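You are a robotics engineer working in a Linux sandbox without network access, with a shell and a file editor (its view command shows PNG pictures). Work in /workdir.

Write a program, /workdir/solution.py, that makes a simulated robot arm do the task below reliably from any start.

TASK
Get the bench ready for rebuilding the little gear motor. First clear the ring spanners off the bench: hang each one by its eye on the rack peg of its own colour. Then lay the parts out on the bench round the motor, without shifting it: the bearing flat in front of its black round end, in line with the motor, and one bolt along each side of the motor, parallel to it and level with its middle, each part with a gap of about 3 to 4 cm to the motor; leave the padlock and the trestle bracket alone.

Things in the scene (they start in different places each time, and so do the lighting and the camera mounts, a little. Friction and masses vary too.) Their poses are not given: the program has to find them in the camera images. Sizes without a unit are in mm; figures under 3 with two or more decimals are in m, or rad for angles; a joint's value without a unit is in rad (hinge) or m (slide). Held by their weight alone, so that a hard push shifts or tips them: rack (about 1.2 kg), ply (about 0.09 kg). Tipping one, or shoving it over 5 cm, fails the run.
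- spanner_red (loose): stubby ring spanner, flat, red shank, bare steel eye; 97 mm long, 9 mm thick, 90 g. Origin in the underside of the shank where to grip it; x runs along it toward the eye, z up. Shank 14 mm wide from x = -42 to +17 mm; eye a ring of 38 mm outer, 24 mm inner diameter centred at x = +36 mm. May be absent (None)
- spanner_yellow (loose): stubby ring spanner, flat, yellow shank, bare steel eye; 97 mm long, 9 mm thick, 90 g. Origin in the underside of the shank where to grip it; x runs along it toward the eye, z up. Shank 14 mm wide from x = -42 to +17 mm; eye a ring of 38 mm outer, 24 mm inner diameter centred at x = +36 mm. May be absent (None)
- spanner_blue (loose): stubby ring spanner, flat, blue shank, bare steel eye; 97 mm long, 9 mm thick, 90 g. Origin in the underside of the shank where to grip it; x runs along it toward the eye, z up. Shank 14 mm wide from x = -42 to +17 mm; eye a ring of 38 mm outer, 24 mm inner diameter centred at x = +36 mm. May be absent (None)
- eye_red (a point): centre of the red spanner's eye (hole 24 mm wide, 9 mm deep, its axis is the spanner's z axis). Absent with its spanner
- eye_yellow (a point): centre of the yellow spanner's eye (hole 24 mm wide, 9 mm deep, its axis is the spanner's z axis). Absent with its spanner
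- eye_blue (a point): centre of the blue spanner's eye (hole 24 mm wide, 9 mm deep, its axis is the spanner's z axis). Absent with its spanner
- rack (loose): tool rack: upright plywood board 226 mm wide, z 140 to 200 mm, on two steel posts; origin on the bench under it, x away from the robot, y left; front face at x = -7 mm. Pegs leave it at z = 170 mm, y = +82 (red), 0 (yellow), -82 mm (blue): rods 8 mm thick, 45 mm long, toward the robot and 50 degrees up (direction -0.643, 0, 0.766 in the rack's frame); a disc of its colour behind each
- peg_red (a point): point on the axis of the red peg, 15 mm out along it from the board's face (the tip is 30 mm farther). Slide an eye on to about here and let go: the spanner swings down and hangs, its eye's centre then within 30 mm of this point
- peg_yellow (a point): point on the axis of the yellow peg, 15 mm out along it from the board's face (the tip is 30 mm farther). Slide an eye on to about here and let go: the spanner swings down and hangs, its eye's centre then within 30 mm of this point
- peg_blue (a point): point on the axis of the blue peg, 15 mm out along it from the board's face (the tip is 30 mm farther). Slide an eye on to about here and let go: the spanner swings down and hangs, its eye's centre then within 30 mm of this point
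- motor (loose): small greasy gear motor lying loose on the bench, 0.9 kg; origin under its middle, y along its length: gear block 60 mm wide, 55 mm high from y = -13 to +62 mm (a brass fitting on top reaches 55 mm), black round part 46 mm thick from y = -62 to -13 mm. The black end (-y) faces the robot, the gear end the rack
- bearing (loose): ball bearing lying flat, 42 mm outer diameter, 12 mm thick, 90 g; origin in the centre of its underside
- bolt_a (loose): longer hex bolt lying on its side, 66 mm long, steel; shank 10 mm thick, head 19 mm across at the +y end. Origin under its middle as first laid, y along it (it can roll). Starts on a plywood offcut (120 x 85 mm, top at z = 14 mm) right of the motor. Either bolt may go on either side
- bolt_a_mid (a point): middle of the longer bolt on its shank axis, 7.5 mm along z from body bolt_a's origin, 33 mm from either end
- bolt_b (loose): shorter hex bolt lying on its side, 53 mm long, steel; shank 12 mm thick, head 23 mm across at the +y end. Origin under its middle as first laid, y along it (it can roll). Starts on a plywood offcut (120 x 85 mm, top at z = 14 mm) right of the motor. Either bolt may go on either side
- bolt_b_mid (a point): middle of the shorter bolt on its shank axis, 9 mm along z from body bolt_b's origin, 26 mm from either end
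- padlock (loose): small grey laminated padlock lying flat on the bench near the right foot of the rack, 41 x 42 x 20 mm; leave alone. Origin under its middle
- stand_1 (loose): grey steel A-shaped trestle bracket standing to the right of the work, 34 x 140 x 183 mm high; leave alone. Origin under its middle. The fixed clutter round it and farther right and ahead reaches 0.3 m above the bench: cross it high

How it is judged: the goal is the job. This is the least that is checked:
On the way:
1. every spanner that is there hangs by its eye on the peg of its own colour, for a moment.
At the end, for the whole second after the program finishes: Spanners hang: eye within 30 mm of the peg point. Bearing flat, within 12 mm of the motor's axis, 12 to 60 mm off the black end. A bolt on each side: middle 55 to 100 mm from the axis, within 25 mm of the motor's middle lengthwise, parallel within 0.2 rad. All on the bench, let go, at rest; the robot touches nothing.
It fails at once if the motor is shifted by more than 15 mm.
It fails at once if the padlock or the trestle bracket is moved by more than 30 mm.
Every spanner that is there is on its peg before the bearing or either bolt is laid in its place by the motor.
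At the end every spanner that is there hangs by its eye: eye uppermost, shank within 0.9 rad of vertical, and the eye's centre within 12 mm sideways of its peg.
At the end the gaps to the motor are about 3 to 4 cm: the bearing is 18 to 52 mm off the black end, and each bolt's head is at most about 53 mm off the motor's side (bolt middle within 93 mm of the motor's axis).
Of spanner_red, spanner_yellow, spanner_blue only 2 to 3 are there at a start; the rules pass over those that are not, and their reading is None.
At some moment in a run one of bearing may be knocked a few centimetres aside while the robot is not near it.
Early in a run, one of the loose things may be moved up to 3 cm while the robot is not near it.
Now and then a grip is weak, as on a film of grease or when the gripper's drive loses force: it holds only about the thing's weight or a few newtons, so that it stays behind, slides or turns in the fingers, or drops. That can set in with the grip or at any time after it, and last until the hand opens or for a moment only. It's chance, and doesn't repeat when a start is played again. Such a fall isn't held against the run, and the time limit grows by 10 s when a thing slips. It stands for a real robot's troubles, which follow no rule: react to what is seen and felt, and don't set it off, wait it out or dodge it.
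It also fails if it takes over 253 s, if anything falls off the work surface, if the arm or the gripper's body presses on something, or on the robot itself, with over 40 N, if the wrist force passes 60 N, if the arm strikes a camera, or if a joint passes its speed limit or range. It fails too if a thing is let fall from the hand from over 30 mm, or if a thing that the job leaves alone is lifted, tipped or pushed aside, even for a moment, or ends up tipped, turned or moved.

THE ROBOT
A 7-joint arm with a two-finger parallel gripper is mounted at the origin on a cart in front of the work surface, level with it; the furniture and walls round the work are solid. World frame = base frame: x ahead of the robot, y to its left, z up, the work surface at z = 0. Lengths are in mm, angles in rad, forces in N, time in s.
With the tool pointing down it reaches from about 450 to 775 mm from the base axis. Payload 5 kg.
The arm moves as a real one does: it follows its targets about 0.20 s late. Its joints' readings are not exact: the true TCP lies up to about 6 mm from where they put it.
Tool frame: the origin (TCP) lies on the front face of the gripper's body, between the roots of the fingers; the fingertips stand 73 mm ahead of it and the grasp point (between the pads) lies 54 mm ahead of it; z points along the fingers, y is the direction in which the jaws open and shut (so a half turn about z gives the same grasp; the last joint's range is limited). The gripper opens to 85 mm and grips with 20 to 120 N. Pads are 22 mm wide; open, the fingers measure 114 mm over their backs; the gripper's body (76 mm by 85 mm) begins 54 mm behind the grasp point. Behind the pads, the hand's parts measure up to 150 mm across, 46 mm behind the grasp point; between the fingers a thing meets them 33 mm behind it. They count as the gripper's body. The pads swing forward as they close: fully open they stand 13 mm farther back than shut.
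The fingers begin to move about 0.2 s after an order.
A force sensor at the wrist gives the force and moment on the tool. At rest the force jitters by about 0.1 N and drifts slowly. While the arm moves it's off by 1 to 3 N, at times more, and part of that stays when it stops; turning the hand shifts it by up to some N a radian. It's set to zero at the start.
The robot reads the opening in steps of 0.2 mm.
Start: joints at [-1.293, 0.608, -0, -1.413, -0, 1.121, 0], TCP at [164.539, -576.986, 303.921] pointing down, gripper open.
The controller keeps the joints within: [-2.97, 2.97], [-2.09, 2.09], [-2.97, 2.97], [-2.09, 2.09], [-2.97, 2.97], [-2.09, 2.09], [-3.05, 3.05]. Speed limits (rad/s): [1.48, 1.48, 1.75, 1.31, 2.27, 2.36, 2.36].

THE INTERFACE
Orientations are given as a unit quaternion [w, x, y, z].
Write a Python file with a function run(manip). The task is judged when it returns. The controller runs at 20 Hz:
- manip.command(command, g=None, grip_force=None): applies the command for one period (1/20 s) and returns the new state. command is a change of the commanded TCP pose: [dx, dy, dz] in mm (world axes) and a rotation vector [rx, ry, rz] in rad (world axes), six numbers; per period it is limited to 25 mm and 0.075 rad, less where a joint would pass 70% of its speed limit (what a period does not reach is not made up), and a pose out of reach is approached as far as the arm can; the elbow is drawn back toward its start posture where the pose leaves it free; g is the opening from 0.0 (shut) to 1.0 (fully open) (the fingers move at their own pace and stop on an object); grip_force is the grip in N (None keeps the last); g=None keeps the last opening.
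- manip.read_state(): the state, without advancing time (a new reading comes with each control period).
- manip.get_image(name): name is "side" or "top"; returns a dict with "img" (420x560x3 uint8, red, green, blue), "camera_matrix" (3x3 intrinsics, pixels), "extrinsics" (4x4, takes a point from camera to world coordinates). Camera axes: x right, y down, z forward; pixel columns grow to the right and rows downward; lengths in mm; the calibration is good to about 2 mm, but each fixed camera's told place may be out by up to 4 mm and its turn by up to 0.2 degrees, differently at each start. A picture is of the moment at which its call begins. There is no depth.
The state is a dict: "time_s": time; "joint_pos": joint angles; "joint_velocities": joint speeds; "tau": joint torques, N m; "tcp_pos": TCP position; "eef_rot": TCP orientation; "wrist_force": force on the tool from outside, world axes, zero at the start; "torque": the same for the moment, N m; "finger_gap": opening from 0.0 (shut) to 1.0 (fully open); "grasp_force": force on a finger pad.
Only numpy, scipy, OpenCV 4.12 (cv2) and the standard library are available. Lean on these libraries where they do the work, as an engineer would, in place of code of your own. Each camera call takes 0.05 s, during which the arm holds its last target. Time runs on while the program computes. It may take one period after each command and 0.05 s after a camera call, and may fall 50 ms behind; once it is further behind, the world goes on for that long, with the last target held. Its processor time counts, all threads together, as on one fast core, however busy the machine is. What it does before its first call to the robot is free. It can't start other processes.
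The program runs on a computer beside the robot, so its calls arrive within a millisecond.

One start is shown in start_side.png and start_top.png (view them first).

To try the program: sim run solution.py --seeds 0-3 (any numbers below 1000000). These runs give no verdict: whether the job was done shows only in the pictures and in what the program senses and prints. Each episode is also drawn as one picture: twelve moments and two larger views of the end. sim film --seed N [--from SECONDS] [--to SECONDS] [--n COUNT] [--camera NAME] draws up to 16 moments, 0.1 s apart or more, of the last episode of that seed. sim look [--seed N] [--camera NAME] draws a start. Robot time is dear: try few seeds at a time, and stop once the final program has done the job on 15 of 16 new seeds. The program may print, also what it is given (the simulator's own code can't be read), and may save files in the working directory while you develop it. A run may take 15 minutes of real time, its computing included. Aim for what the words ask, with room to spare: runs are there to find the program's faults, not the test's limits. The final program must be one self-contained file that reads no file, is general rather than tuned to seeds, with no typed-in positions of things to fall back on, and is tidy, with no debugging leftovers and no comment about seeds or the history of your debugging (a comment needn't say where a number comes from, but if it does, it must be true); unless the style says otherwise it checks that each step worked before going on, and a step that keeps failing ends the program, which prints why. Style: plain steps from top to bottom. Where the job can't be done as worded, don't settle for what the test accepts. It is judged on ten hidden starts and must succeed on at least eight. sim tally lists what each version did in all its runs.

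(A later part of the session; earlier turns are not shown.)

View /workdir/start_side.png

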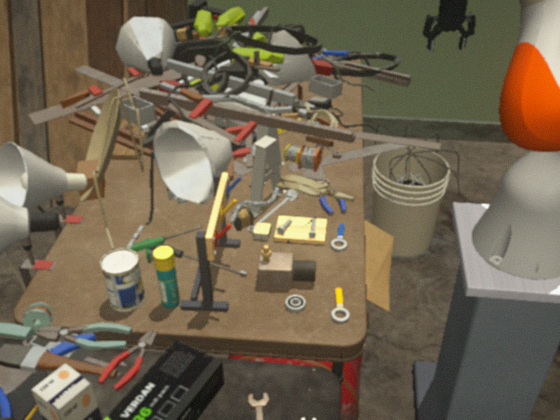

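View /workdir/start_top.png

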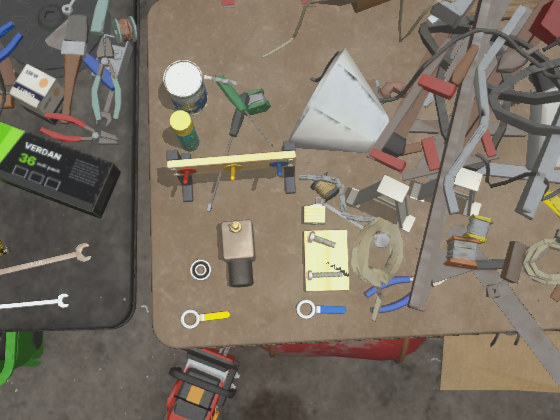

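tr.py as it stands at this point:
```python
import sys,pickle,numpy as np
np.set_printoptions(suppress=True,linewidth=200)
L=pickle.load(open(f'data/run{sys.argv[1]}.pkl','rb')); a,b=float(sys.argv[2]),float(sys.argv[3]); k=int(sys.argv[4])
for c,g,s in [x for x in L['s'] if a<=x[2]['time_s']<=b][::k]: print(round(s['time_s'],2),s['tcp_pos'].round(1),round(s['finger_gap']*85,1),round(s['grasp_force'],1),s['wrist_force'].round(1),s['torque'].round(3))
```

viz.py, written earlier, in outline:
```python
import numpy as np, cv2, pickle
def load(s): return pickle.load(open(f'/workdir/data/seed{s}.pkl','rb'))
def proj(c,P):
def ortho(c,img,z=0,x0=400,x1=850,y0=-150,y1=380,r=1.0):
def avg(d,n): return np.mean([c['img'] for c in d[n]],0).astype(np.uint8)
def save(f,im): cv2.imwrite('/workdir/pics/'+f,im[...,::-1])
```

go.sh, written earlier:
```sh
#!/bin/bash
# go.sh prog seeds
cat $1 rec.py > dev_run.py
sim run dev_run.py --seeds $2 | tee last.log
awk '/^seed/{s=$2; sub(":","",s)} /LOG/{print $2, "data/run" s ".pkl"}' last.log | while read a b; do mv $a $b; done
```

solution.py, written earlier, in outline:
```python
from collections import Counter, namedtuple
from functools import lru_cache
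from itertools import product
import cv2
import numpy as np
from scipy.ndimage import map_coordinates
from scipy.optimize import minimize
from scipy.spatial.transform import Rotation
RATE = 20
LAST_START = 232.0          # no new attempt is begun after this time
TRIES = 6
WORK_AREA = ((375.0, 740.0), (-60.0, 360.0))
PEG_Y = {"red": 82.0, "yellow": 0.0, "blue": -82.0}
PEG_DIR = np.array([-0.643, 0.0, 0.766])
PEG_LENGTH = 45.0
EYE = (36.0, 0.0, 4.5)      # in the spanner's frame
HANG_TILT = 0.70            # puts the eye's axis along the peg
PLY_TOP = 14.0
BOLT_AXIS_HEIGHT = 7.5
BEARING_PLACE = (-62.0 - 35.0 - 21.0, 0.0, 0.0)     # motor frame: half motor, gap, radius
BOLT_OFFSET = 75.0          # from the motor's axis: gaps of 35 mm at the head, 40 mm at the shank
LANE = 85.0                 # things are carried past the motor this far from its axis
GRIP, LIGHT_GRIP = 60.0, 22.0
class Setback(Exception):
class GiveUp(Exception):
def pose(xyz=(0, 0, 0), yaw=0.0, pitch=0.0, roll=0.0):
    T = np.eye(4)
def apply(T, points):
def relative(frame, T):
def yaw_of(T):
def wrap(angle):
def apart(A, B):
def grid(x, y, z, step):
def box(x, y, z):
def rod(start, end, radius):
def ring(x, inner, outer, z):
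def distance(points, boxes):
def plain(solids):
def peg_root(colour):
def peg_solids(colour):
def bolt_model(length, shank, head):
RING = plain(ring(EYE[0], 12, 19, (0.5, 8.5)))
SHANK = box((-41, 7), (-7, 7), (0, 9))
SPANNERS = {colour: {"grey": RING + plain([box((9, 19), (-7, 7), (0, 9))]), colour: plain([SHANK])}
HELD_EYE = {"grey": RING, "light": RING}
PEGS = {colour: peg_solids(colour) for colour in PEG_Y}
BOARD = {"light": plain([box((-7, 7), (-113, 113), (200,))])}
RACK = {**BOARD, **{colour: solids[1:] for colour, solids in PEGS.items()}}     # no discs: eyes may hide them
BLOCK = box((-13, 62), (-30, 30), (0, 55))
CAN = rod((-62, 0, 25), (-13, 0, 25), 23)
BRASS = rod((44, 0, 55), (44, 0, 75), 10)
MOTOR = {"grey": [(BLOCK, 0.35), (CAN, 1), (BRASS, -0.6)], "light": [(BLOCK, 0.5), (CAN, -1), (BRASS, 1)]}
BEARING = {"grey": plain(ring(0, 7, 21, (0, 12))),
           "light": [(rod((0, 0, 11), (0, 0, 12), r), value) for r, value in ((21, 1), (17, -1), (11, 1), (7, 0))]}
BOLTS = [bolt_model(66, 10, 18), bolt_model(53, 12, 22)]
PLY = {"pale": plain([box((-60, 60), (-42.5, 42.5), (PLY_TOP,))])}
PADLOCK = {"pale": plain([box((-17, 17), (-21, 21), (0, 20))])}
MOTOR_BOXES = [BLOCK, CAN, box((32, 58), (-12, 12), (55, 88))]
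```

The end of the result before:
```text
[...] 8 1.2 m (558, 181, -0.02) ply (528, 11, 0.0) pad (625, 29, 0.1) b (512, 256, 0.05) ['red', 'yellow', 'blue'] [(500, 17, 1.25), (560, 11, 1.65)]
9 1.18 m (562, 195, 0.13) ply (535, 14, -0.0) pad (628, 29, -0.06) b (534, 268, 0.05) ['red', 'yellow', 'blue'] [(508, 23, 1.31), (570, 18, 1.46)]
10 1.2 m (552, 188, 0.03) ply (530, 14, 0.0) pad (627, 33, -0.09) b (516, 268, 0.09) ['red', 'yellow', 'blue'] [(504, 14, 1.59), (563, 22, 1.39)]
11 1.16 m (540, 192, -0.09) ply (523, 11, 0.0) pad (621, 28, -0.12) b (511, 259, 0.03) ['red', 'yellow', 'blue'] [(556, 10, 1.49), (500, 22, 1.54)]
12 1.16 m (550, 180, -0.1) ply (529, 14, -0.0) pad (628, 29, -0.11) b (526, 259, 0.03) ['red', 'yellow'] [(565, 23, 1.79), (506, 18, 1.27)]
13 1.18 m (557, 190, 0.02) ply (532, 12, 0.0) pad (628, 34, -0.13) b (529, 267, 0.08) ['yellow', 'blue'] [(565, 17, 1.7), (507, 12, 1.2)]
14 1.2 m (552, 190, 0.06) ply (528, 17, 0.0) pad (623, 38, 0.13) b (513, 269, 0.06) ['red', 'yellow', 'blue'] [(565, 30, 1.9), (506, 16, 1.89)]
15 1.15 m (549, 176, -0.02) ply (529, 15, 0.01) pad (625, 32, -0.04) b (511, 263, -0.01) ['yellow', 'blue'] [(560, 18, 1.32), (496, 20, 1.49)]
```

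```bash
cd /workdir; cat > sum.sh <<'E'
grep -vE "DBG (hang|side|offset|route|on peg|choose|bearing|bolts|lifted|grip|eye|touch)|LOG|printed|drawn|short \[.*11\.[0-9]\]" last.log | sed 's/peaks (forces.*limit)//' ; sim tally | tail -2
E
time ./go.sh solution.py 8-15 >/dev/null; bash sum.sh
```

```text
seed 8: ran (131.28 s, 10.63 s of it while the program computed)
  : {'wrist_N': 15.58, 'joint_speed': 0.64}
     34.1 s  red spanner: let go in its place
     55.3 s  blue spanner: let go in its place
     75.9 s  yellow spanner: let go in its place
     91.9 s  bearing: let go in its place
    108.3 s  right bolt: let go in its place
    126.1 s  left bolt: let go in its place
    Done: the spanners hang and the parts are laid out.
seed 9: ran (135.92 s, 10.62 s of it while the program computed)
  : {'wrist_N': 18.02, 'joint_speed': 0.59}
     35.9 s  blue spanner: let go in its place
     57.5 s  yellow spanner: let go in its place
     79.5 s  red spanner: let go in its place
     97.8 s  bearing: let go in its place
    113.5 s  right bolt: let go in its place
    130.9 s  left bolt: let go in its place
    Done: the spanners hang and the parts are laid out.
seed 10: ran (155.36 s, 14.21 s of it while the program computed)
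  : {'wrist_N': 15.03, 'joint_speed': 0.61}
     25.9 s  red spanner: it slipped out of the fingers
     37.9 s  red spanner: it slipped out of the fingers
     58.9 s  red spanner: let go in its place
     80.1 s  yellow spanner: let go in its place
    100.5 s  blue spanner: let go in its place
    116.0 s  bearing: let go in its place
    131.8 s  right bolt: let go in its place
    150.1 s  left bolt: let go in its place
    Done: the spanners hang and the parts are laid out.
seed 11: ran (149.66 s, 12.16 s of it while the program computed)
  : {'wrist_N': 17.09, 'joint_speed': 0.65}
     25.6 s  blue spanner: it slipped out of the fingers
     46.8 s  blue spanner: let go in its place
     68.7 s  yellow spanner: let go in its place
     91.5 s  red spanner: let go in its place
    109.0 s  bearing: let go in its place
    125.4 s  right bolt: let go in its place
    144.4 s  left bolt: let go in its place
    Done: the spanners hang and the parts are laid out.
seed 12: ran (111.27 s, 7.97 s of it while the program computed)
  : {'wrist_N': 14.91, 'joint_speed': 0.62}
    WEAK 24.22 [439. 244.  77.] 13.4
    weak over 24.72 [439. 244.  81.] 11.6
     33.9 s  red spanner: let go in its place
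     54.8 s  yellow spanner: let go in its place
     71.0 s  bearing: let go in its place
     88.0 s  right bolt: let go in its place
    106.1 s  left bolt: let go in its place
    Done: the spanners hang and the parts are laid out.
seed 13: ran (124.66 s, 9.46 s of it while the program computed)
  : {'wrist_N': 14.98, 'joint_speed': 0.62}
     35.2 s  blue spanner: let go in its place
    WEAK 50.15 [473.  98. 182.] 13.6
     50.4 s  yellow spanner: it slipped out of the fingers
    weak over 54.18 [329. 369. 226.] 0.0
     67.8 s  yellow spanner: let go in its place
     85.6 s  bearing: let go in its place
    102.1 s  right bolt: let go in its place
    119.6 s  left bolt: let go in its place
    Done: the spanners hang and the parts are laid out.
seed 14: ran (134.75 s, 10.85 s of it while the program computed)
  : {'wrist_N': 14.27, 'joint_speed': 0.65}
     33.8 s  red spanner: let go in its place
     54.6 s  blue spanner: let go in its place
     75.3 s  yellow spanner: let go in its place
     92.8 s  bearing: let go in its place
    110.8 s  right bolt: let go in its place
    129.7 s  left bolt: let go in its place
    Done: the spanners hang and the parts are laid out.
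seed 15: ran (111.05 s, 8.15 s of it while the program computed)
  : {'wrist_N': 19.62, 'joint_speed': 0.57}
     35.6 s  yellow spanner: let go in its place
     56.9 s  blue spanner: let go in its place
     72.1 s  bearing: let go in its place
     88.0 s  right bolt: let go in its place
    106.0 s  left bolt: let go in its place
    Done: the spanners hang and the parts are laid out.
8 run
version 8, dev_run.py: 8 runs, on seeds 8-15; peak wrist force 20 N, highest fall 31 mm, largest shift of a thing to be left alone 0 mm
The program as it stands hasn't run.

real	5m52.029s
user	0m0.035s
sys	0m0.014s
```

```bash
cd /workdir; python3 tr.py 10 24 26.2 2; echo; python3 tr.py 10 35 38.2 2; echo;  python3 tr.py 11 24 26 2; grep -E "^seed|on peg|eye|choose" last.log | awk '/^seed 1[013]/{p=1} /^seed (8|9|12|14|15)/{p=0} p' | cut -c1-150; grep -E "on peg" last.log
```

```text
24.0 [427.7 237.6  81.5] 38.0 0.0 [ 0.5 -0.1 -0. ] [ 0.003 -0.004  0.002]
24.1 [427.7 237.6  80.6] 38.0 0.0 [ 0.6 -0.5  0.3] [ 0.003  0.    -0.002]
24.2 [427.7 237.6  79.7] 38.0 0.0 [ 0.1 -0.3  0.2] [ 0.006  0.002 -0.   ]
24.3 [427.7 237.6  78.8] 38.0 0.0 [ 0.8 -0.4  0.4] [ 0.012 -0.005 -0.004]
24.4 [427.7 237.6  78. ] 38.0 0.0 [ 0.5 -0.4  0.1] [ 0.005 -0.001  0.   ]
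24.5 [427.6 237.6  77.5] 38.0 0.0 [ 0.2 -0.4  0. ] [-0.001 -0.001  0.   ]
24.6 [427.7 237.6  77.3] 38.0 0.0 [ 0.4 -0.2  0.2] [-0.004 -0.004 -0.002]
24.7 [427.6 237.6  77.2] 38.0 0.0 [ 0.3 -0.2  0.2] [ 0.002 -0.002  0.002]
24.8 [427.7 237.6  77.2] 24.8 0.0 [ 0.5 -0.2 -0. ] [ 0.003 -0.006  0.004]
24.9 [427.7 237.7  77.2] 13.0 25.5 [-1.1 -1.   7.5] [-0.084  0.253 -0.033]
25.0 [427.7 237.7  77.2] 13.0 25.2 [-0.9 -0.7  5.2] [-0.087  0.227 -0.03 ]
25.1 [427.7 237.7  77.2] 13.0 24.9 [-0.1 -0.2  2.4] [ 0.008  0.068 -0.011]
25.2 [427.7 237.7  77.2] 13.8 6.1 [ 0.4 -0.1  0.1] [ 0.055 -0.024  0.   ]
25.3 [427.7 237.7  77.2] 13.8 5.9 [0.4 0.  0.2] [ 0.05  -0.019 -0.005]
25.4 [427.7 237.7  77.2] 13.8 5.8 [ 0.5  0.  -0.2] [ 0.053 -0.004  0.002]
25.5 [427.7 237.7  77.2] 13.8 5.8 [ 0.6 -0.1  0.1] [ 0.06  -0.001  0.002]
25.6 [427.6 237.6  77.3] 13.8 5.8 [ 0.7 -0.4 -0.8] [ 0.022 -0.019  0.002]
25.7 [427.6 237.6  79.1] 13.8 5.3 [-0.5 -0.1 -1.2] [ 0.009 -0.042 -0.001]
25.8 [427.6 237.6  84.2] 13.8 2.2 [ 0.3 -0.4 -0.1] [ 0.004  0.008 -0.002]
25.9 [427.7 237.7  91.8] 0.6 0.0 [ 0.8 -1.3  0. ] [ 0.007  0.004 -0.001]
26.0 [427.8 237.7  99.2] 0.0 0.0 [ 0.9 -0.   0.1] [0.01  0.005 0.007]
26.1 [427.7 237.7 105.8] 0.0 0.0 [ 0.9 -0.3 -0.6] [0.007 0.006 0.007]
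26.2 [427.7 237.7 114.8] 0.0 0.0 [-0.  -0.5 -0.4] [0.007 0.016 0.006]

35.02 [427.2 237.7  89.7] 38.0 0.0 [ 0.3 -0.3  0.2] [ 0.005 -0.002 -0.005]
35.12 [427.2 237.7  88.9] 38.0 0.0 [ 0.1 -0.8 -0.2] [ 0.001 -0.001  0.001]
35.23 [427.2 237.7  88. ] 38.0 0.0 [ 0.5 -0.5  0.4] [ 0.009 -0.007 -0.003]
35.33 [427.2 237.7  87.1] 38.0 0.0 [ 0.4 -0.2  0.2] [ 0.006 -0.003 -0.01 ]
35.42 [427.2 237.7  86.3] 38.0 0.0 [ 0.4 -0.4  0.1] [ 0.007 -0.009 -0.006]
35.52 [427.2 237.7  85.4] 38.0 0.0 [ 0.4  0.1 -0.1] [ 0.001 -0.006 -0.005]
35.62 [427.2 237.7  84.5] 38.0 0.0 [ 0.4 -0.3  0.3] [0.004 0.001 0.004]
35.73 [427.2 237.7  83.7] 38.0 0.0 [ 0.  -0.1  0.4] [ 0.008 -0.006 -0.   ]
35.83 [427.2 237.7  82.8] 38.0 0.0 [ 0.6 -0.4 -0.3] [ 0.001 -0.005  0.005]
35.92 [427.2 237.7  81.9] 38.0 0.0 [ 0.4 -0.7 -0.2] [ 0.002 -0.005 -0.006]
36.02 [427.2 237.7  81. ] 38.0 0.0 [ 0.5 -0.4 -0.1] [ 0.003 -0.003  0.004]
36.12 [427.2 237.7  80.2] 38.0 0.0 [ 0.4 -0.5  0.5] [ 0.001 -0.009 -0.004]
36.23 [427.2 237.7  79.3] 38.0 0.0 [ 0.2 -0.1  0.3] [ 0.    -0.002 -0.002]
36.33 [427.2 237.7  78.4] 38.0 0.0 [ 0.3 -0.3  0.3] [-0.    -0.009 -0.006]
36.42 [427.2 237.7  77.7] 38.0 0.0 [ 0.6 -0.3  0.1] [-0.002 -0.009  0.   ]
36.52 [427.2 237.7  77.4] 38.0 0.0 [ 0.4 -0.4  0.3] [ 0.002 -0.005 -0.008]
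36.62 [427.2 237.7  77.2] 38.0 0.0 [ 0.4 -0.4  0.3] [ 0.002 -0.011 -0.009]
36.73 [427.2 237.7  77.2] 32.1 0.0 [ 0.4 -0.3  0. ] [ 0.006 -0.015 -0.006]
36.83 [427.2 237.7  77.2] 17.3 0.0 [ 0.2 -0.3  0.2] [ 0.005 -0.008 -0.006]
36.92 [427.2 237.7  77.2] 13.0 25.3 [-0.7 -0.9  5.5] [-0.088  0.221 -0.017]
37.02 [427.2 237.7  77.2] 13.0 24.9 [ 0.3 -0.5  1.5] [ 0.008  0.031 -0.012]
37.12 [427.2 237.7  77.2] 13.8 2.4 [ 0.3 -0.4  0.1] [-0.005 -0.031 -0.008]
37.23 [427.2 237.7  77.2] 13.8 2.5 [ 0.2 -0.3  0.6] [ 0.021 -0.008 -0.001]
37.33 [427.2 237.7  77.2] 13.8 2.3 [ 0.4 -0.1  0.4] [ 0.021 -0.004 -0.008]
37.42 [427.2 237.7  77.2] 13.8 2.3 [ 0.2 -0.3  0.5] [ 0.028 -0.001 -0.003]
37.52 [427.2 237.7  77.2] 13.8 2.3 [ 0.3 -0.2  0.2] [ 0.035 -0.009 -0.007]
37.62 [427.1 237.6  77.8] 13.8 2.2 [ 0.8 -0.3 -0.8] [ 0.009 -0.051 -0.009]
37.73 [427.1 237.6  81.2] 13.8 1.7 [ 1.1 -0.2 -1.6] [ 0.012 -0.029 -0.002]
37.83 [427.2 237.6  87.8] 7.9 0.0 [-0.2 -0.7 -0.5] [ 0.012  0.001 -0.007]
37.92 [427.2 237.7  95.7] 0.0 0.0 [ 1.3  0.  -0.4] [0.01  0.013 0.001]
38.02 [427.2 237.7 102.4] 0.0 0.0 [ 0.6  0.3 -1.3] [ 0.02   0.009 -0.005]
38.12 [427.2 237.7 109.9] 0.0 0.0 [-0.  -0.9  0.1] [ 0.012  0.012 -0.   ]

24.0 [433.2 260.2  78.9] 38.0 0.0 [-0.1  0.9 -0.2] [ 0.326 -0.007  0.   ]
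24.1 [433.2 259.9  78.1] 38.0 0.0 [0.3 0.9 0.1] [ 0.332 -0.008 -0.005]
24.2 [433.2 259.7  77.3] 38.0 0.0 [ 0.   0.6 -0.3] [ 0.324 -0.002 -0.003]
24.3 [433.2 259.5  76.8] 38.0 0.0 [-0.   0.6  0.1] [ 0.33  -0.01   0.001]
24.4 [433.2 259.5  76.6] 38.0 0.0 [0.1 0.9 0.1] [ 0.332 -0.011 -0.007]
24.5 [433.2 259.4  76.5] 38.0 0.0 [0.2 0.9 0.4] [ 0.33  -0.007 -0.005]
24.6 [433.2 259.4  76.5] 24.8 0.2 [0.6 0.7 0.3] [ 0.326 -0.099  0.026]
24.7 [433.2 259.4  76.5] 13.0 24.6 [-0.8  1.   6. ] [0.07 0.11 0.  ]
24.8 [433.2 259.5  76.6] 13.0 24.4 [-0.5  0.8  4.4] [ 0.096  0.082 -0.   ]
24.9 [433.2 259.5  76.5] 13.0 24.3 [-0.1  1.   1.9] [ 0.263  0.005 -0.018]
25.0 [433.2 259.4  76.5] 13.8 5.0 [0.2 0.7 0. ] [ 0.344 -0.065  0.017]
25.1 [433.2 259.4  76.5] 13.8 4.8 [0.3 0.8 0. ] [ 0.34  -0.065  0.017]
25.2 [433.2 259.4  76.5] 13.8 4.8 [ 0.3  0.7 -0.1] [ 0.353 -0.051  0.008]
25.3 [433.2 259.4  76.5] 13.8 4.8 [ 0.2  0.8 -0.1] [ 0.352 -0.044  0.008]
25.4 [433.2 259.5  76.6] 13.8 4.7 [-0.1  0.1 -0.9] [ 0.34  -0.043  0.008]
25.5 [433.1 260.2  79. ] 13.8 3.9 [-0.8 -0.7 -1.3] [ 0.334 -0.055  0.004]
25.6 [433.1 262.3  85.9] 9.9 0.0 [-0.2  0.3 -1. ] [ 0.325 -0.003  0.001]
25.7 [433.2 265.7  96.6] 0.0 0.0 [ 0.2  1.9 -0.8] [ 0.327 -0.001  0.001]
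25.8 [433.2 268.9 106.8] 0.0 0.0 [1.  1.3 0.5] [ 0.335 -0.002 -0.   ]
25.9 [433.2 271.7 116. ] 0.0 0.0 [-0.8  0.4 -1.1] [ 0.327 -0.008 -0.005]
26.0 [433.1 275.2 127.1] 0.0 0.0 [-1.1  0.1 -0.7] [ 0.328 -0.004 -0.007]
seed 10: ran (155.36 s, 14.21 s of it while the program computed)
    DBG choose [427.66 237.64  20.5    1.77   0.     0.  ] 38 0 12.0
    DBG choose [427.17 237.66  20.5    1.76   0.     0.  ] 38 0 12.0
    DBG choose [426.71 237.55  20.5    1.76   0.     0.  ] 38 0 12.0
    DBG eye 0.0 [-3.1  2.8  0.6] 0.66 [ 1.05  0.63 -0.65 -1.86 -0.1   0.16  0.72]
    DBG eye 0.3 [-0.7  0.  -0.6] 0.54 [ 0.95  0.71 -0.58 -1.8  -0.12  0.11  0.73]
    DBG on peg 27.7 [-2.9  0.  -2.4]
    DBG choose [437.43 130.83  20.5    1.54   0.     0.  ] 38 0 12.0
    DBG eye 0.0 [ 0.2 -0.8 -0.1] 0.7 [ 0.84  0.53 -0.57 -1.97  0.03  0.05  0.4 ]
    DBG eye 0.0 [-0.6  0.2  0.2] 0.57 [ 0.75  0.63 -0.49 -1.92  0.01  0.    0.44]
    DBG on peg 28.5 [-2.8  0.1 -2.3]
    DBG choose [436.17  14.8   20.5    1.48   0.     0.  ] 30 0 8.0
    DBG eye 0.0 [-1.  -0.6  0. ] 0.6 [ 0.5   0.45 -0.35 -2.04  0.1  -0.01  0.14]
    DBG eye 0.0 [0.2 0.6 0.3] 0.47 [ 0.43  0.55 -0.29 -1.99  0.05 -0.06  0.19]
    DBG on peg 28.6 [-2.2  0.6 -1.9]
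    DBG choose [539.63 314.49  19.5    0.03   0.     0.  ] 64 0.0 11.0
    DBG choose [433.6  184.42  19.5    0.03   0.     0.  ] 56 0.0 12.0
    DBG choose [563.92  23.87  34.5    1.38   0.     0.  ] 33 0.16313406526391316 11.0
    DBG choose [555.98 110.09  23.28   0.03   0.     0.2 ] 21 2.4000000000000004 12.0
    DBG choose [503.51  15.67  34.5    1.59   0.     0.  ] 33 0.29945894001847095 11.0
    DBG choose [551.56 265.08  23.28   0.03   0.    -0.2 ] 21 2.4000000000000004 12.0
seed 11: ran (149.66 s, 12.16 s of it while the program computed)
    DBG choose [433.37 243.48  22.35   1.58   0.3    0.  ] 38 7.5 12.0
    DBG choose [462.93 322.3   22.7    0.79   0.3    0.  ] 28 0.7198719140647306 12.0
    DBG choose [425.61 238.    20.5    1.59   0.     0.  ] 30 0 6.8
    DBG eye 0.0 [-2.3  0.1 -4.7] 0.48 [ 0.75  0.47 -0.57 -2.08  0.07  0.    0.32]
    DBG eye 0.0 [1.7 0.2 3.7] 0.41 [ 0.65  0.55 -0.48 -2.03  0.04 -0.05  0.35]
    DBG on peg 32.0 [-1.   0.2 -0.9]
    DBG choose [429.32 122.05  20.5    1.69   0.     0.  ] 38 0 12.0
    DBG eye 0.0 [-0.4  0.2 -0. ] 0.55 [ 1.01  0.57 -0.71 -1.98  0.02  0.09  0.56]
    DBG eye 0.1 [-1.   0.  -0.7] 0.6 [ 0.9   0.66 -0.62 -1.93 -0.01  0.04  0.59]
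    DBG on peg 27.6 [-3.1 -0.  -2.6]
    DBG choose [429.39  11.21  20.5    1.58   0.     0.  ] 30 0 8.0
    DBG eye 0.0 [-0.5  0.9  0.2] 0.6 [ 1.12  0.65 -0.7  -1.85 -0.17  0.21  0.87]
    DBG eye 0.3 [-1.3 -0.3 -0.6] 0.57 [ 1.03  0.73 -0.64 -1.8  -0.19  0.16  0.9 ]
    DBG on peg 27.7 [-3.3 -0.4 -2.8]
    DBG choose [500.7  283.7   19.5   -0.87   0.     0.  ] 64 0.7853981633974483 11.0
    DBG choose [422.23 202.75  19.5   -0.09   0.     0.  ] 56 0.0 12.0
    DBG choose [499.95  23.9   34.5    1.55   0.     0.  ] 33 0.2687376061488118 11.0
    DBG choose [535.08 115.18  23.28  -0.09   0.     0.2 ] 21 2.4000000000000004 12.0
    DBG choose [556.15  11.38  34.5    1.5    0.     0.  ] 33 0.23350419272503542 11.0
    DBG choose [548.48 269.76  23.28  -0.09   0.    -0.2 ] 21 2.4000000000000004 12.0
seed 13: ran (124.66 s, 9.46 s of it while the program computed)
    DBG choose [441.36 243.12  20.5    1.54   0.     0.  ] 38 0 12.0
    DBG eye 0.0 [-1.   1.1  0.7] 0.64 [ 0.74  0.48 -0.55 -2.05  0.04  0.01  0.35]
    DBG eye 0.0 [-0.3 -0.1 -0.6] 0.52 [ 0.63  0.58 -0.46 -1.99  0.02 -0.05  0.36]
    DBG on peg 27.7 [-2.6 -0.1 -2.2]
    DBG choose [435.22  11.65  20.5    1.44   0.     0.  ] 38 0 8.1
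    DBG choose [462.43 306.66  20.86   0.79   0.     0.  ] 18 0.014601836602551765 9.0
    DBG choose [423.99 108.66  20.5   -0.06   0.     0.  ] 38 0 12.0
    DBG eye 0.0 [ 0.   1.  -3.4] 0.63 [ 0.96  0.57 -0.64 -1.96 -0.22  0.1   0.78]
    DBG eye 0.2 [-0.6 -0.3  0.1] 0.59 [ 0.88  0.65 -0.59 -1.91 -0.2   0.05  0.76]
    DBG on peg 28.4 [-2.8 -0.4 -2.4]
    DBG choose [539.37 245.71  21.35   1.6    0.3    0.  ] 64 9.070796326794897 11.0
    DBG choose [444.19 187.65  21.35   0.03   0.3    0.  ] 56 0.0 12.0
    DBG choose [565.05  18.63  34.5    1.7    0.     0.  ] 33 0.3786378045344163 10.1
    DBG choose [560.16 112.48  23.28   0.02   0.     0.2 ] 21 2.4000000000000004 12.0
    DBG choose [508.12  13.3   34.5    1.19   0.     0.  ] 33 0.0762746347111466 11.0
    DBG choose [556.64 267.65  23.28   0.03   0.    -0.2 ] 21 2.4000000000000004 12.0
seed 10 drawn, picture: /workdir/pics/film_38_10.png
seed 11 drawn, picture: /workdir/pics/film_38_11.png
seed 13 drawn, picture: /workdir/pics/film_38_13.png
    DBG on peg 28.2 [-3.2  0.1 -2.7]
    DBG on peg 27.1 [-2.8  0.3 -2.3]
    DBG on peg 27.8 [-3.1  0.1 -2.6]
    DBG on peg 26.2 [-3.5  0.4 -2.9]
    DBG on peg 27.5 [-3.3 -0.1 -2.8]
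    DBG on peg 27.9 [-3.3 -0.  -2.8]
    DBG on peg 27.7 [-2.9  0.  -2.4]
    DBG on peg 28.5 [-2.8  0.1 -2.3]
    DBG on peg 28.6 [-2.2  0.6 -1.9]
    DBG on peg 32.0 [-1.   0.2 -0.9]
    DBG on peg 27.6 [-3.1 -0.  -2.6]
    DBG on peg 27.7 [-3.3 -0.4 -2.8]
    DBG on peg 27.6 [-2.9  0.1 -2.5]
    DBG on peg 27.9 [-2.9  0.  -2.4]
    DBG on peg 27.7 [-2.6 -0.1 -2.2]
    DBG on peg 28.4 [-2.8 -0.4 -2.4]
    DBG on peg 27.6 [-3.1  0.3 -2.6]
    DBG on peg 28.4 [-2.3  0.2 -2. ]
    DBG on peg 29.7 [-2.5  0.1 -2.1]
    DBG on peg 27.5 [-3.   0.1 -2.5]
    DBG on peg 27.6 [-3.   0.5 -2.5]
```

```bash
cd /workdir; sim film --seed 13 --from 49.9 --to 51.4 --n 16 --camera side; sim film --seed 11 --from 45.6 --to 47.1 --n 16 --camera side; cat > t6.py <<'E'
from viz import *
from solution import *
import sys
ls,L=looks(int(sys.argv[1])); out=[]
for l in ls:
    if float(sys.argv[2])<l['st']['time_s']<float(sys.argv[3]):
        out.append(np.hstack([cv2.resize(avg(l,'top')[150:250,210:330],None,fx=6,fy=6,interpolation=cv2.INTER_CUBIC),cv2.resize(avg(l,'side')[150:250,190:310],None,fx=6,fy=6,interpolation=cv2.INTER_CUBIC)]))
save('z.png',np.vstack(out))
E
python3 t6.py 11 41 47; python3 tr.py 11 43 47 3
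```

View /workdir/pics/z.png

```text
picture: /workdir/pics/part_2_13.png
picture: /workdir/pics/part_3_11.png
43.02 [540.7  99.5 254.4] 11.8 58.6 [-0.7  0.2 -0.8] [ 0.061  0.83  -0.005]
43.38 [541.3  99.5 254.5] 11.8 58.6 [-0.8 -0.3 -0.5] [0.071 0.842 0.007]
43.52 [543.5  99.3 253. ] 11.8 58.6 [-0.2 -0.2 -1.3] [ 0.07   0.838 -0.005]
43.67 [546.4  99.  251. ] 11.8 58.6 [-0.8 -0.7 -0.8] [0.069 0.837 0.007]
43.83 [547.7  98.8 250.1] 11.8 58.6 [-0.8  0.  -0.6] [0.062 0.833 0.004]
43.98 [548.1  98.8 249.7] 11.8 58.6 [-0.6 -0.1 -0.5] [ 0.064  0.839 -0.001]
44.12 [549.   98.8 248.5] 11.8 58.6 [-0.3  0.2 -1.1] [ 0.065  0.839 -0.002]
44.27 [550.2  98.7 246.6] 11.8 58.6 [-0.5  0.1 -0.2] [0.07  0.833 0.005]
44.42 [551.7  98.6 244.5] 11.8 58.6 [-0.8 -0.1 -0.2] [ 0.07   0.841 -0.002]
44.58 [553.1  98.5 242.3] 11.8 58.6 [-0.5  0.2 -0. ] [0.067 0.837 0.   ]
44.73 [554.6  98.4 240.1] 11.8 58.6 [-0.1  0.8 -0.5] [0.07  0.835 0.   ]
44.88 [556.1  98.2 238. ] 11.8 58.6 [ 0.1 -0.6 -0.5] [0.065 0.84  0.   ]
45.02 [557.5  98.1 235.8] 11.8 58.6 [-0.4 -0.1 -0.7] [0.065 0.84  0.006]
45.17 [559.   98.  233.6] 11.8 58.6 [-0.3  0.1 -0.8] [0.071 0.842 0.002]
45.33 [560.5  97.9 231.4] 11.8 58.6 [-0.5  0.2 -0.1] [0.071 0.835 0.005]
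45.48 [561.9  97.8 229.2] 11.8 58.6 [-0.   0.  -0.6] [ 0.068  0.835 -0.   ]
45.62 [563.2  97.7 227.3] 11.8 58.6 [-0.  -0.  -0.8] [ 0.076  0.84  -0.002]
45.77 [563.6  97.7 226.6] 11.8 58.6 [-0.6 -0.3 -0.9] [0.074 0.841 0.003]
46.12 [563.8  97.7 226.4] 11.8 58.6 [-0.5 -0.1 -0.9] [ 0.064  0.839 -0.001]
46.27 [563.9  97.7 226.4] 25.0 0.0 [-0.5 -0.   0.3] [0.063 0.707 0.003]
46.42 [563.9  97.7 226.4] 35.9 0.0 [-0.4 -0.1  0.1] [ 0.063  0.702 -0.001]
46.58 [563.9  97.7 226.4] 35.9 0.0 [-0.4  0.   0.1] [ 0.06   0.707 -0.001]
46.73 [563.9  97.7 226.4] 35.9 0.0 [-0.2 -0.2  0. ] [0.056 0.705 0.001]
46.88 [563.8  97.7 226.4] 35.9 0.0 [-0.2 -0.1 -0.3] [0.059 0.705 0.001]
```

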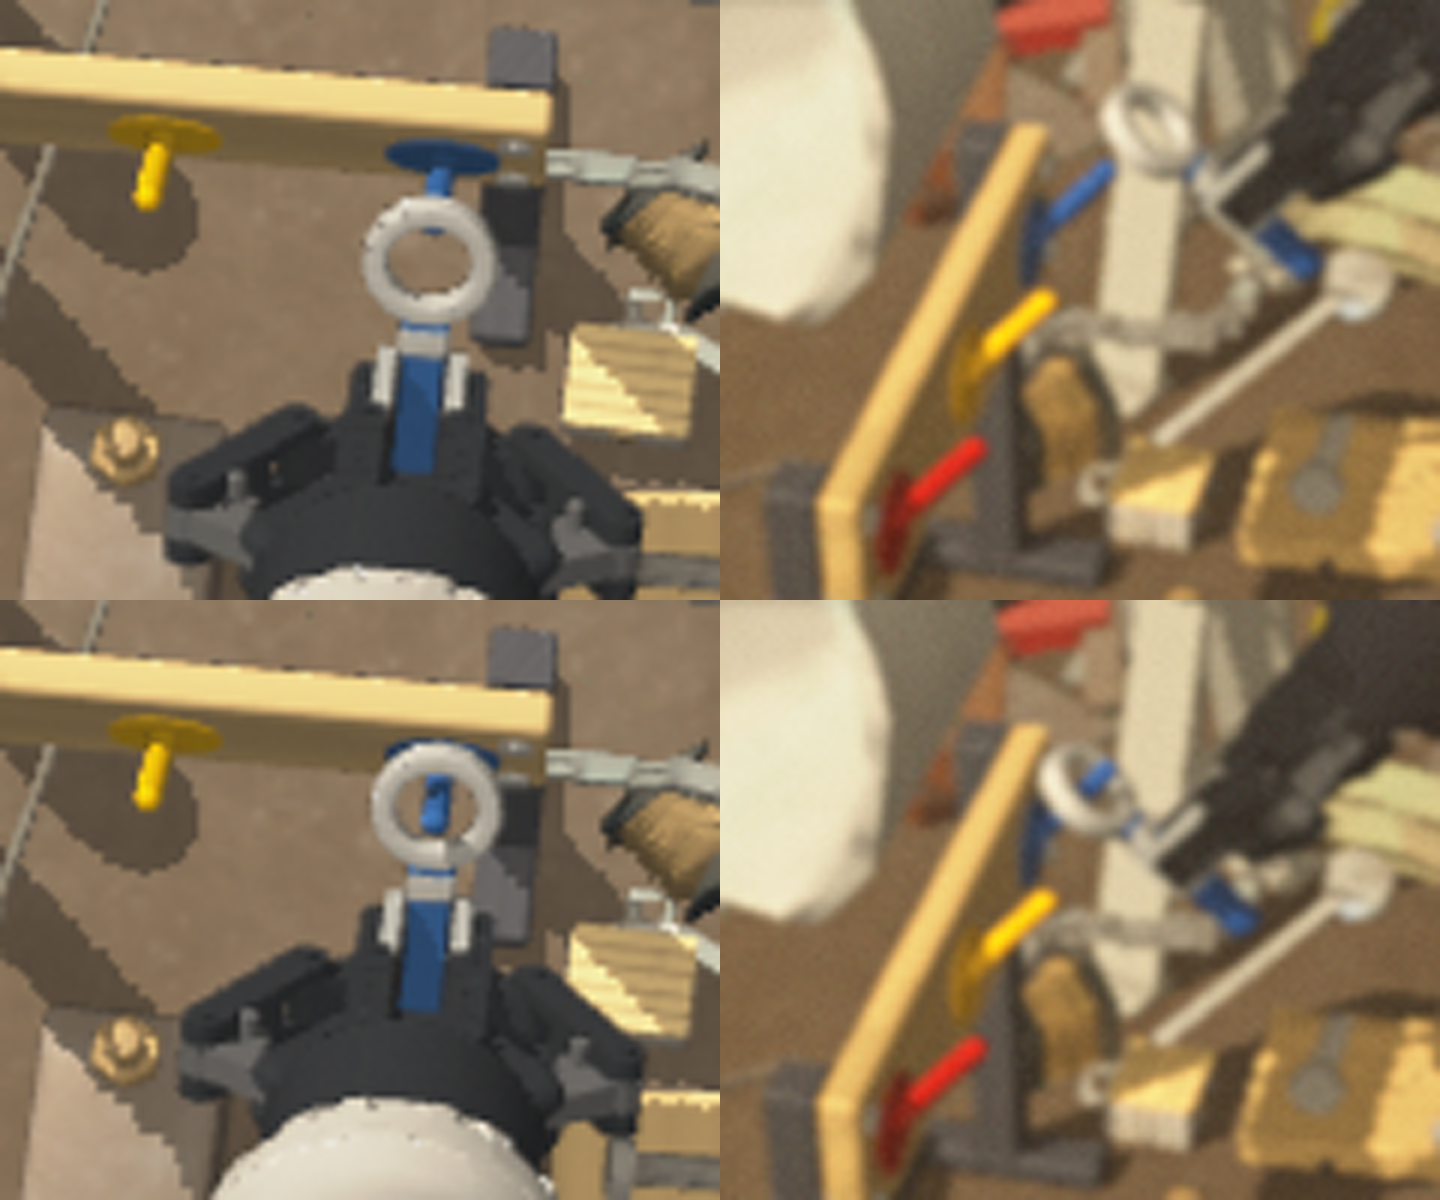

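View /workdir/pics/part_2_13.png

```bash
cd /workdir; python3 tr.py 13 49.9 50.8 1; python3 tr.py 12 24 25.5 2; sim tally
```

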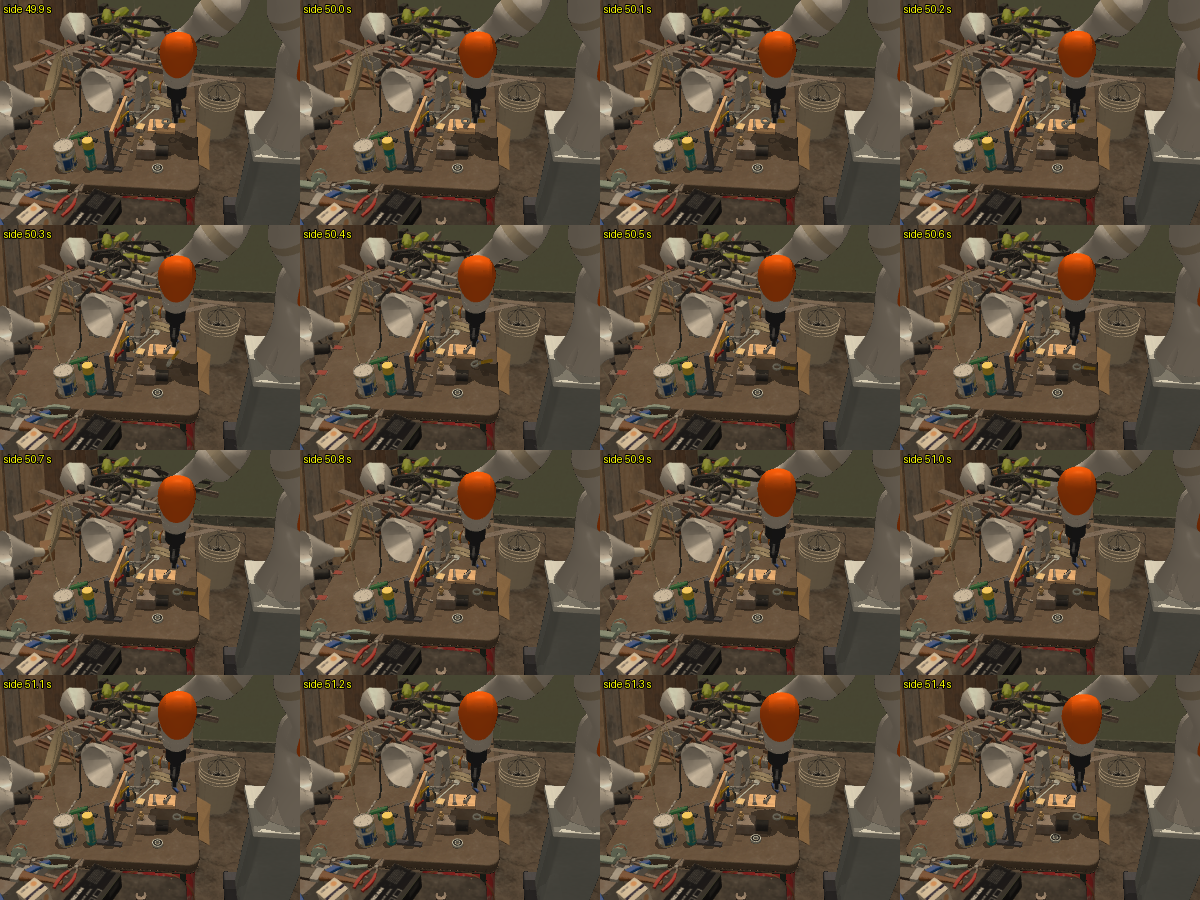

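```text
49.9 [470.1  90.2 175.8] 11.8 58.6 [ 0.3 -0.3 -0.3] [-0.001  0.004  0.013]
49.95 [470.9  91.9 177.3] 11.8 58.6 [ 2.4  0.2 -0.7] [ 0.014 -0.004  0.011]
50.0 [471.6  93.6 178.7] 11.8 58.6 [ 1.1 -0.2 -1.9] [ 0.006 -0.001  0.015]
50.05 [472.3  95.1 180. ] 11.8 58.6 [ 2.5 -0.9 -1.6] [0.009 0.004 0.013]
50.1 [472.9  96.4 181.2] 13.2 19.4 [ 1.3  0.6 -1. ] [ 0.01  -0.006  0.01 ]
50.15 [473.4  97.6 182.2] 13.6 10.3 [ 0.3  0.6 -1.7] [ 0.005 -0.009  0.01 ]
50.2 [473.9  98.7 183.2] 13.6 7.7 [ 0.7  0.4 -1.1] [ 0.004 -0.017  0.003]
50.25 [474.3  99.6 184. ] 11.6 0.0 [ 0.5 -0.3 -0.4] [ 0.013 -0.016  0.014]
50.3 [474.6 100.4 184.6] 3.7 0.0 [ 1.3 -0.1 -0.2] [ 0.014 -0.01   0.007]
50.35 [474.9 101.  185.2] 0.2 0.0 [ 0.6 -0.8  0.6] [ 0.003 -0.013  0.012]
50.4 [475.1 101.4 185.7] 0.0 0.0 [-0.4 -0.4 -0.2] [ 0.011 -0.006  0.007]
50.45 [475.2 101.7 186.4] 0.0 0.0 [ 0.4 -0.7 -0.9] [ 0.005 -0.01   0.011]
50.5 [475.3 101.9 187.6] 0.0 0.0 [ 0.6 -0.7 -0.7] [ 0.001 -0.014  0.013]
50.55 [475.3 102.  189.7] 0.0 0.0 [ 0.4 -0.9 -1.2] [-0.002 -0.008  0.003]
50.6 [475.3 102.1 192.9] 0.0 0.0 [-0.8 -0.3 -1.1] [ 0.    -0.016  0.009]
50.65 [475.4 102.2 197.3] 0.0 0.0 [-0.4 -0.2 -1.6] [ 0.002 -0.01   0.008]
50.7 [475.4 102.3 202.7] 0.0 0.0 [-0.1 -0.4 -0. ] [ 0.004 -0.011  0.001]
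50.75 [475.5 102.3 208.6] 0.0 0.0 [ 0.9  0.9 -0.4] [ 0.004 -0.011  0.005]
50.8 [475.6 102.4 214.8] 0.0 0.0 [ 1.8  0.1 -0.5] [ 0.004 -0.009  0.004]
24.02 [439.2 244.5  77. ] 13.0 25.3 [-1.  -0.3  5.3] [-0.106  0.244 -0.028]
24.12 [439.2 244.4  77. ] 13.2 20.8 [-0.1  0.  -0.5] [-0.005  0.005 -0.008]
24.22 [439.2 244.4  76.9] 13.4 14.4 [ 0.1  0.4 -0.6] [ 0.007  0.008 -0.001]
24.32 [439.2 244.4  76.9] 13.4 14.1 [ 0.1  0.3 -0.6] [ 0.006  0.011 -0.009]
24.42 [439.2 244.4  76.9] 13.4 14.1 [ 0.2  0.1 -0.6] [ 0.008  0.01  -0.006]
24.52 [439.2 244.4  76.9] 13.4 14.1 [ 0.2 -0.  -0.6] [ 0.006  0.009 -0.003]
24.62 [439.2 244.4  77.6] 13.4 13.9 [ 0.2  0.  -0.9] [-0.004  0.011 -0.006]
24.72 [439.2 244.4  81. ] 11.6 64.4 [ 0.  -0.4 -1.2] [-0.011  0.005 -0.004]
24.82 [439.2 244.4  87.6] 11.6 61.5 [-0.6  1.  -0.9] [-0.006 -0.005 -0.001]
24.92 [439.3 244.5  95.4] 11.6 61.5 [-0.1  1.  -1.2] [-0.004 -0.003 -0.009]
25.02 [439.3 244.5 101.6] 11.6 61.5 [ 0.3  0.3 -0.7] [-0.001  0.    -0.001]
25.12 [439.3 244.5 104.7] 11.6 61.5 [ 0.1  0.2 -0.6] [-0.009 -0.008 -0.004]
25.22 [439.3 244.5 106. ] 11.6 61.5 [-0.   0.2 -1. ] [-0.007 -0.013 -0.003]
25.32 [439.2 244.4 106.6] 11.6 61.5 [ 0.2 -0.1 -0.9] [-0.006 -0.01   0.   ]
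version 1, probe.py: 1 runs, on seeds 0; peak wrist force 0 N, highest fall 0 mm, largest shift of a thing to be left alone 0 mm
version 2, probe.py: 16 runs, on seeds 0-15; peak wrist force 0 N, highest fall 0 mm, largest shift of a thing to be left alone 0 mm
version 3, dev_run.py: 1 runs, on seeds 2; peak wrist force 50 N, highest fall 1 mm, largest shift of a thing to be left alone 38 mm
version 4, dev_run.py: 1 runs, on seeds 2; peak wrist force 13 N, highest fall 3 mm, largest shift of a thing to be left alone 169 mm
version 5, dev_run.py: 1 runs, on seeds 2; peak wrist force 13 N, highest fall 3 mm, largest shift of a thing to be left alone 0 mm
version 6, dev_run.py: 2 runs, on seeds 2-3; peak wrist force 19 N, highest fall 4 mm, largest shift of a thing to be left alone 0 mm
version 7, dev_run.py: 8 runs, on seeds 4-11; peak wrist force 61 N, highest fall 4 mm, largest shift of a thing to be left alone 0 mm
version 8, dev_run.py: 8 runs, on seeds 8-15; peak wrist force 20 N, highest fall 31 mm, largest shift of a thing to be left alone 0 mm
The program as it stands hasn't run.
```

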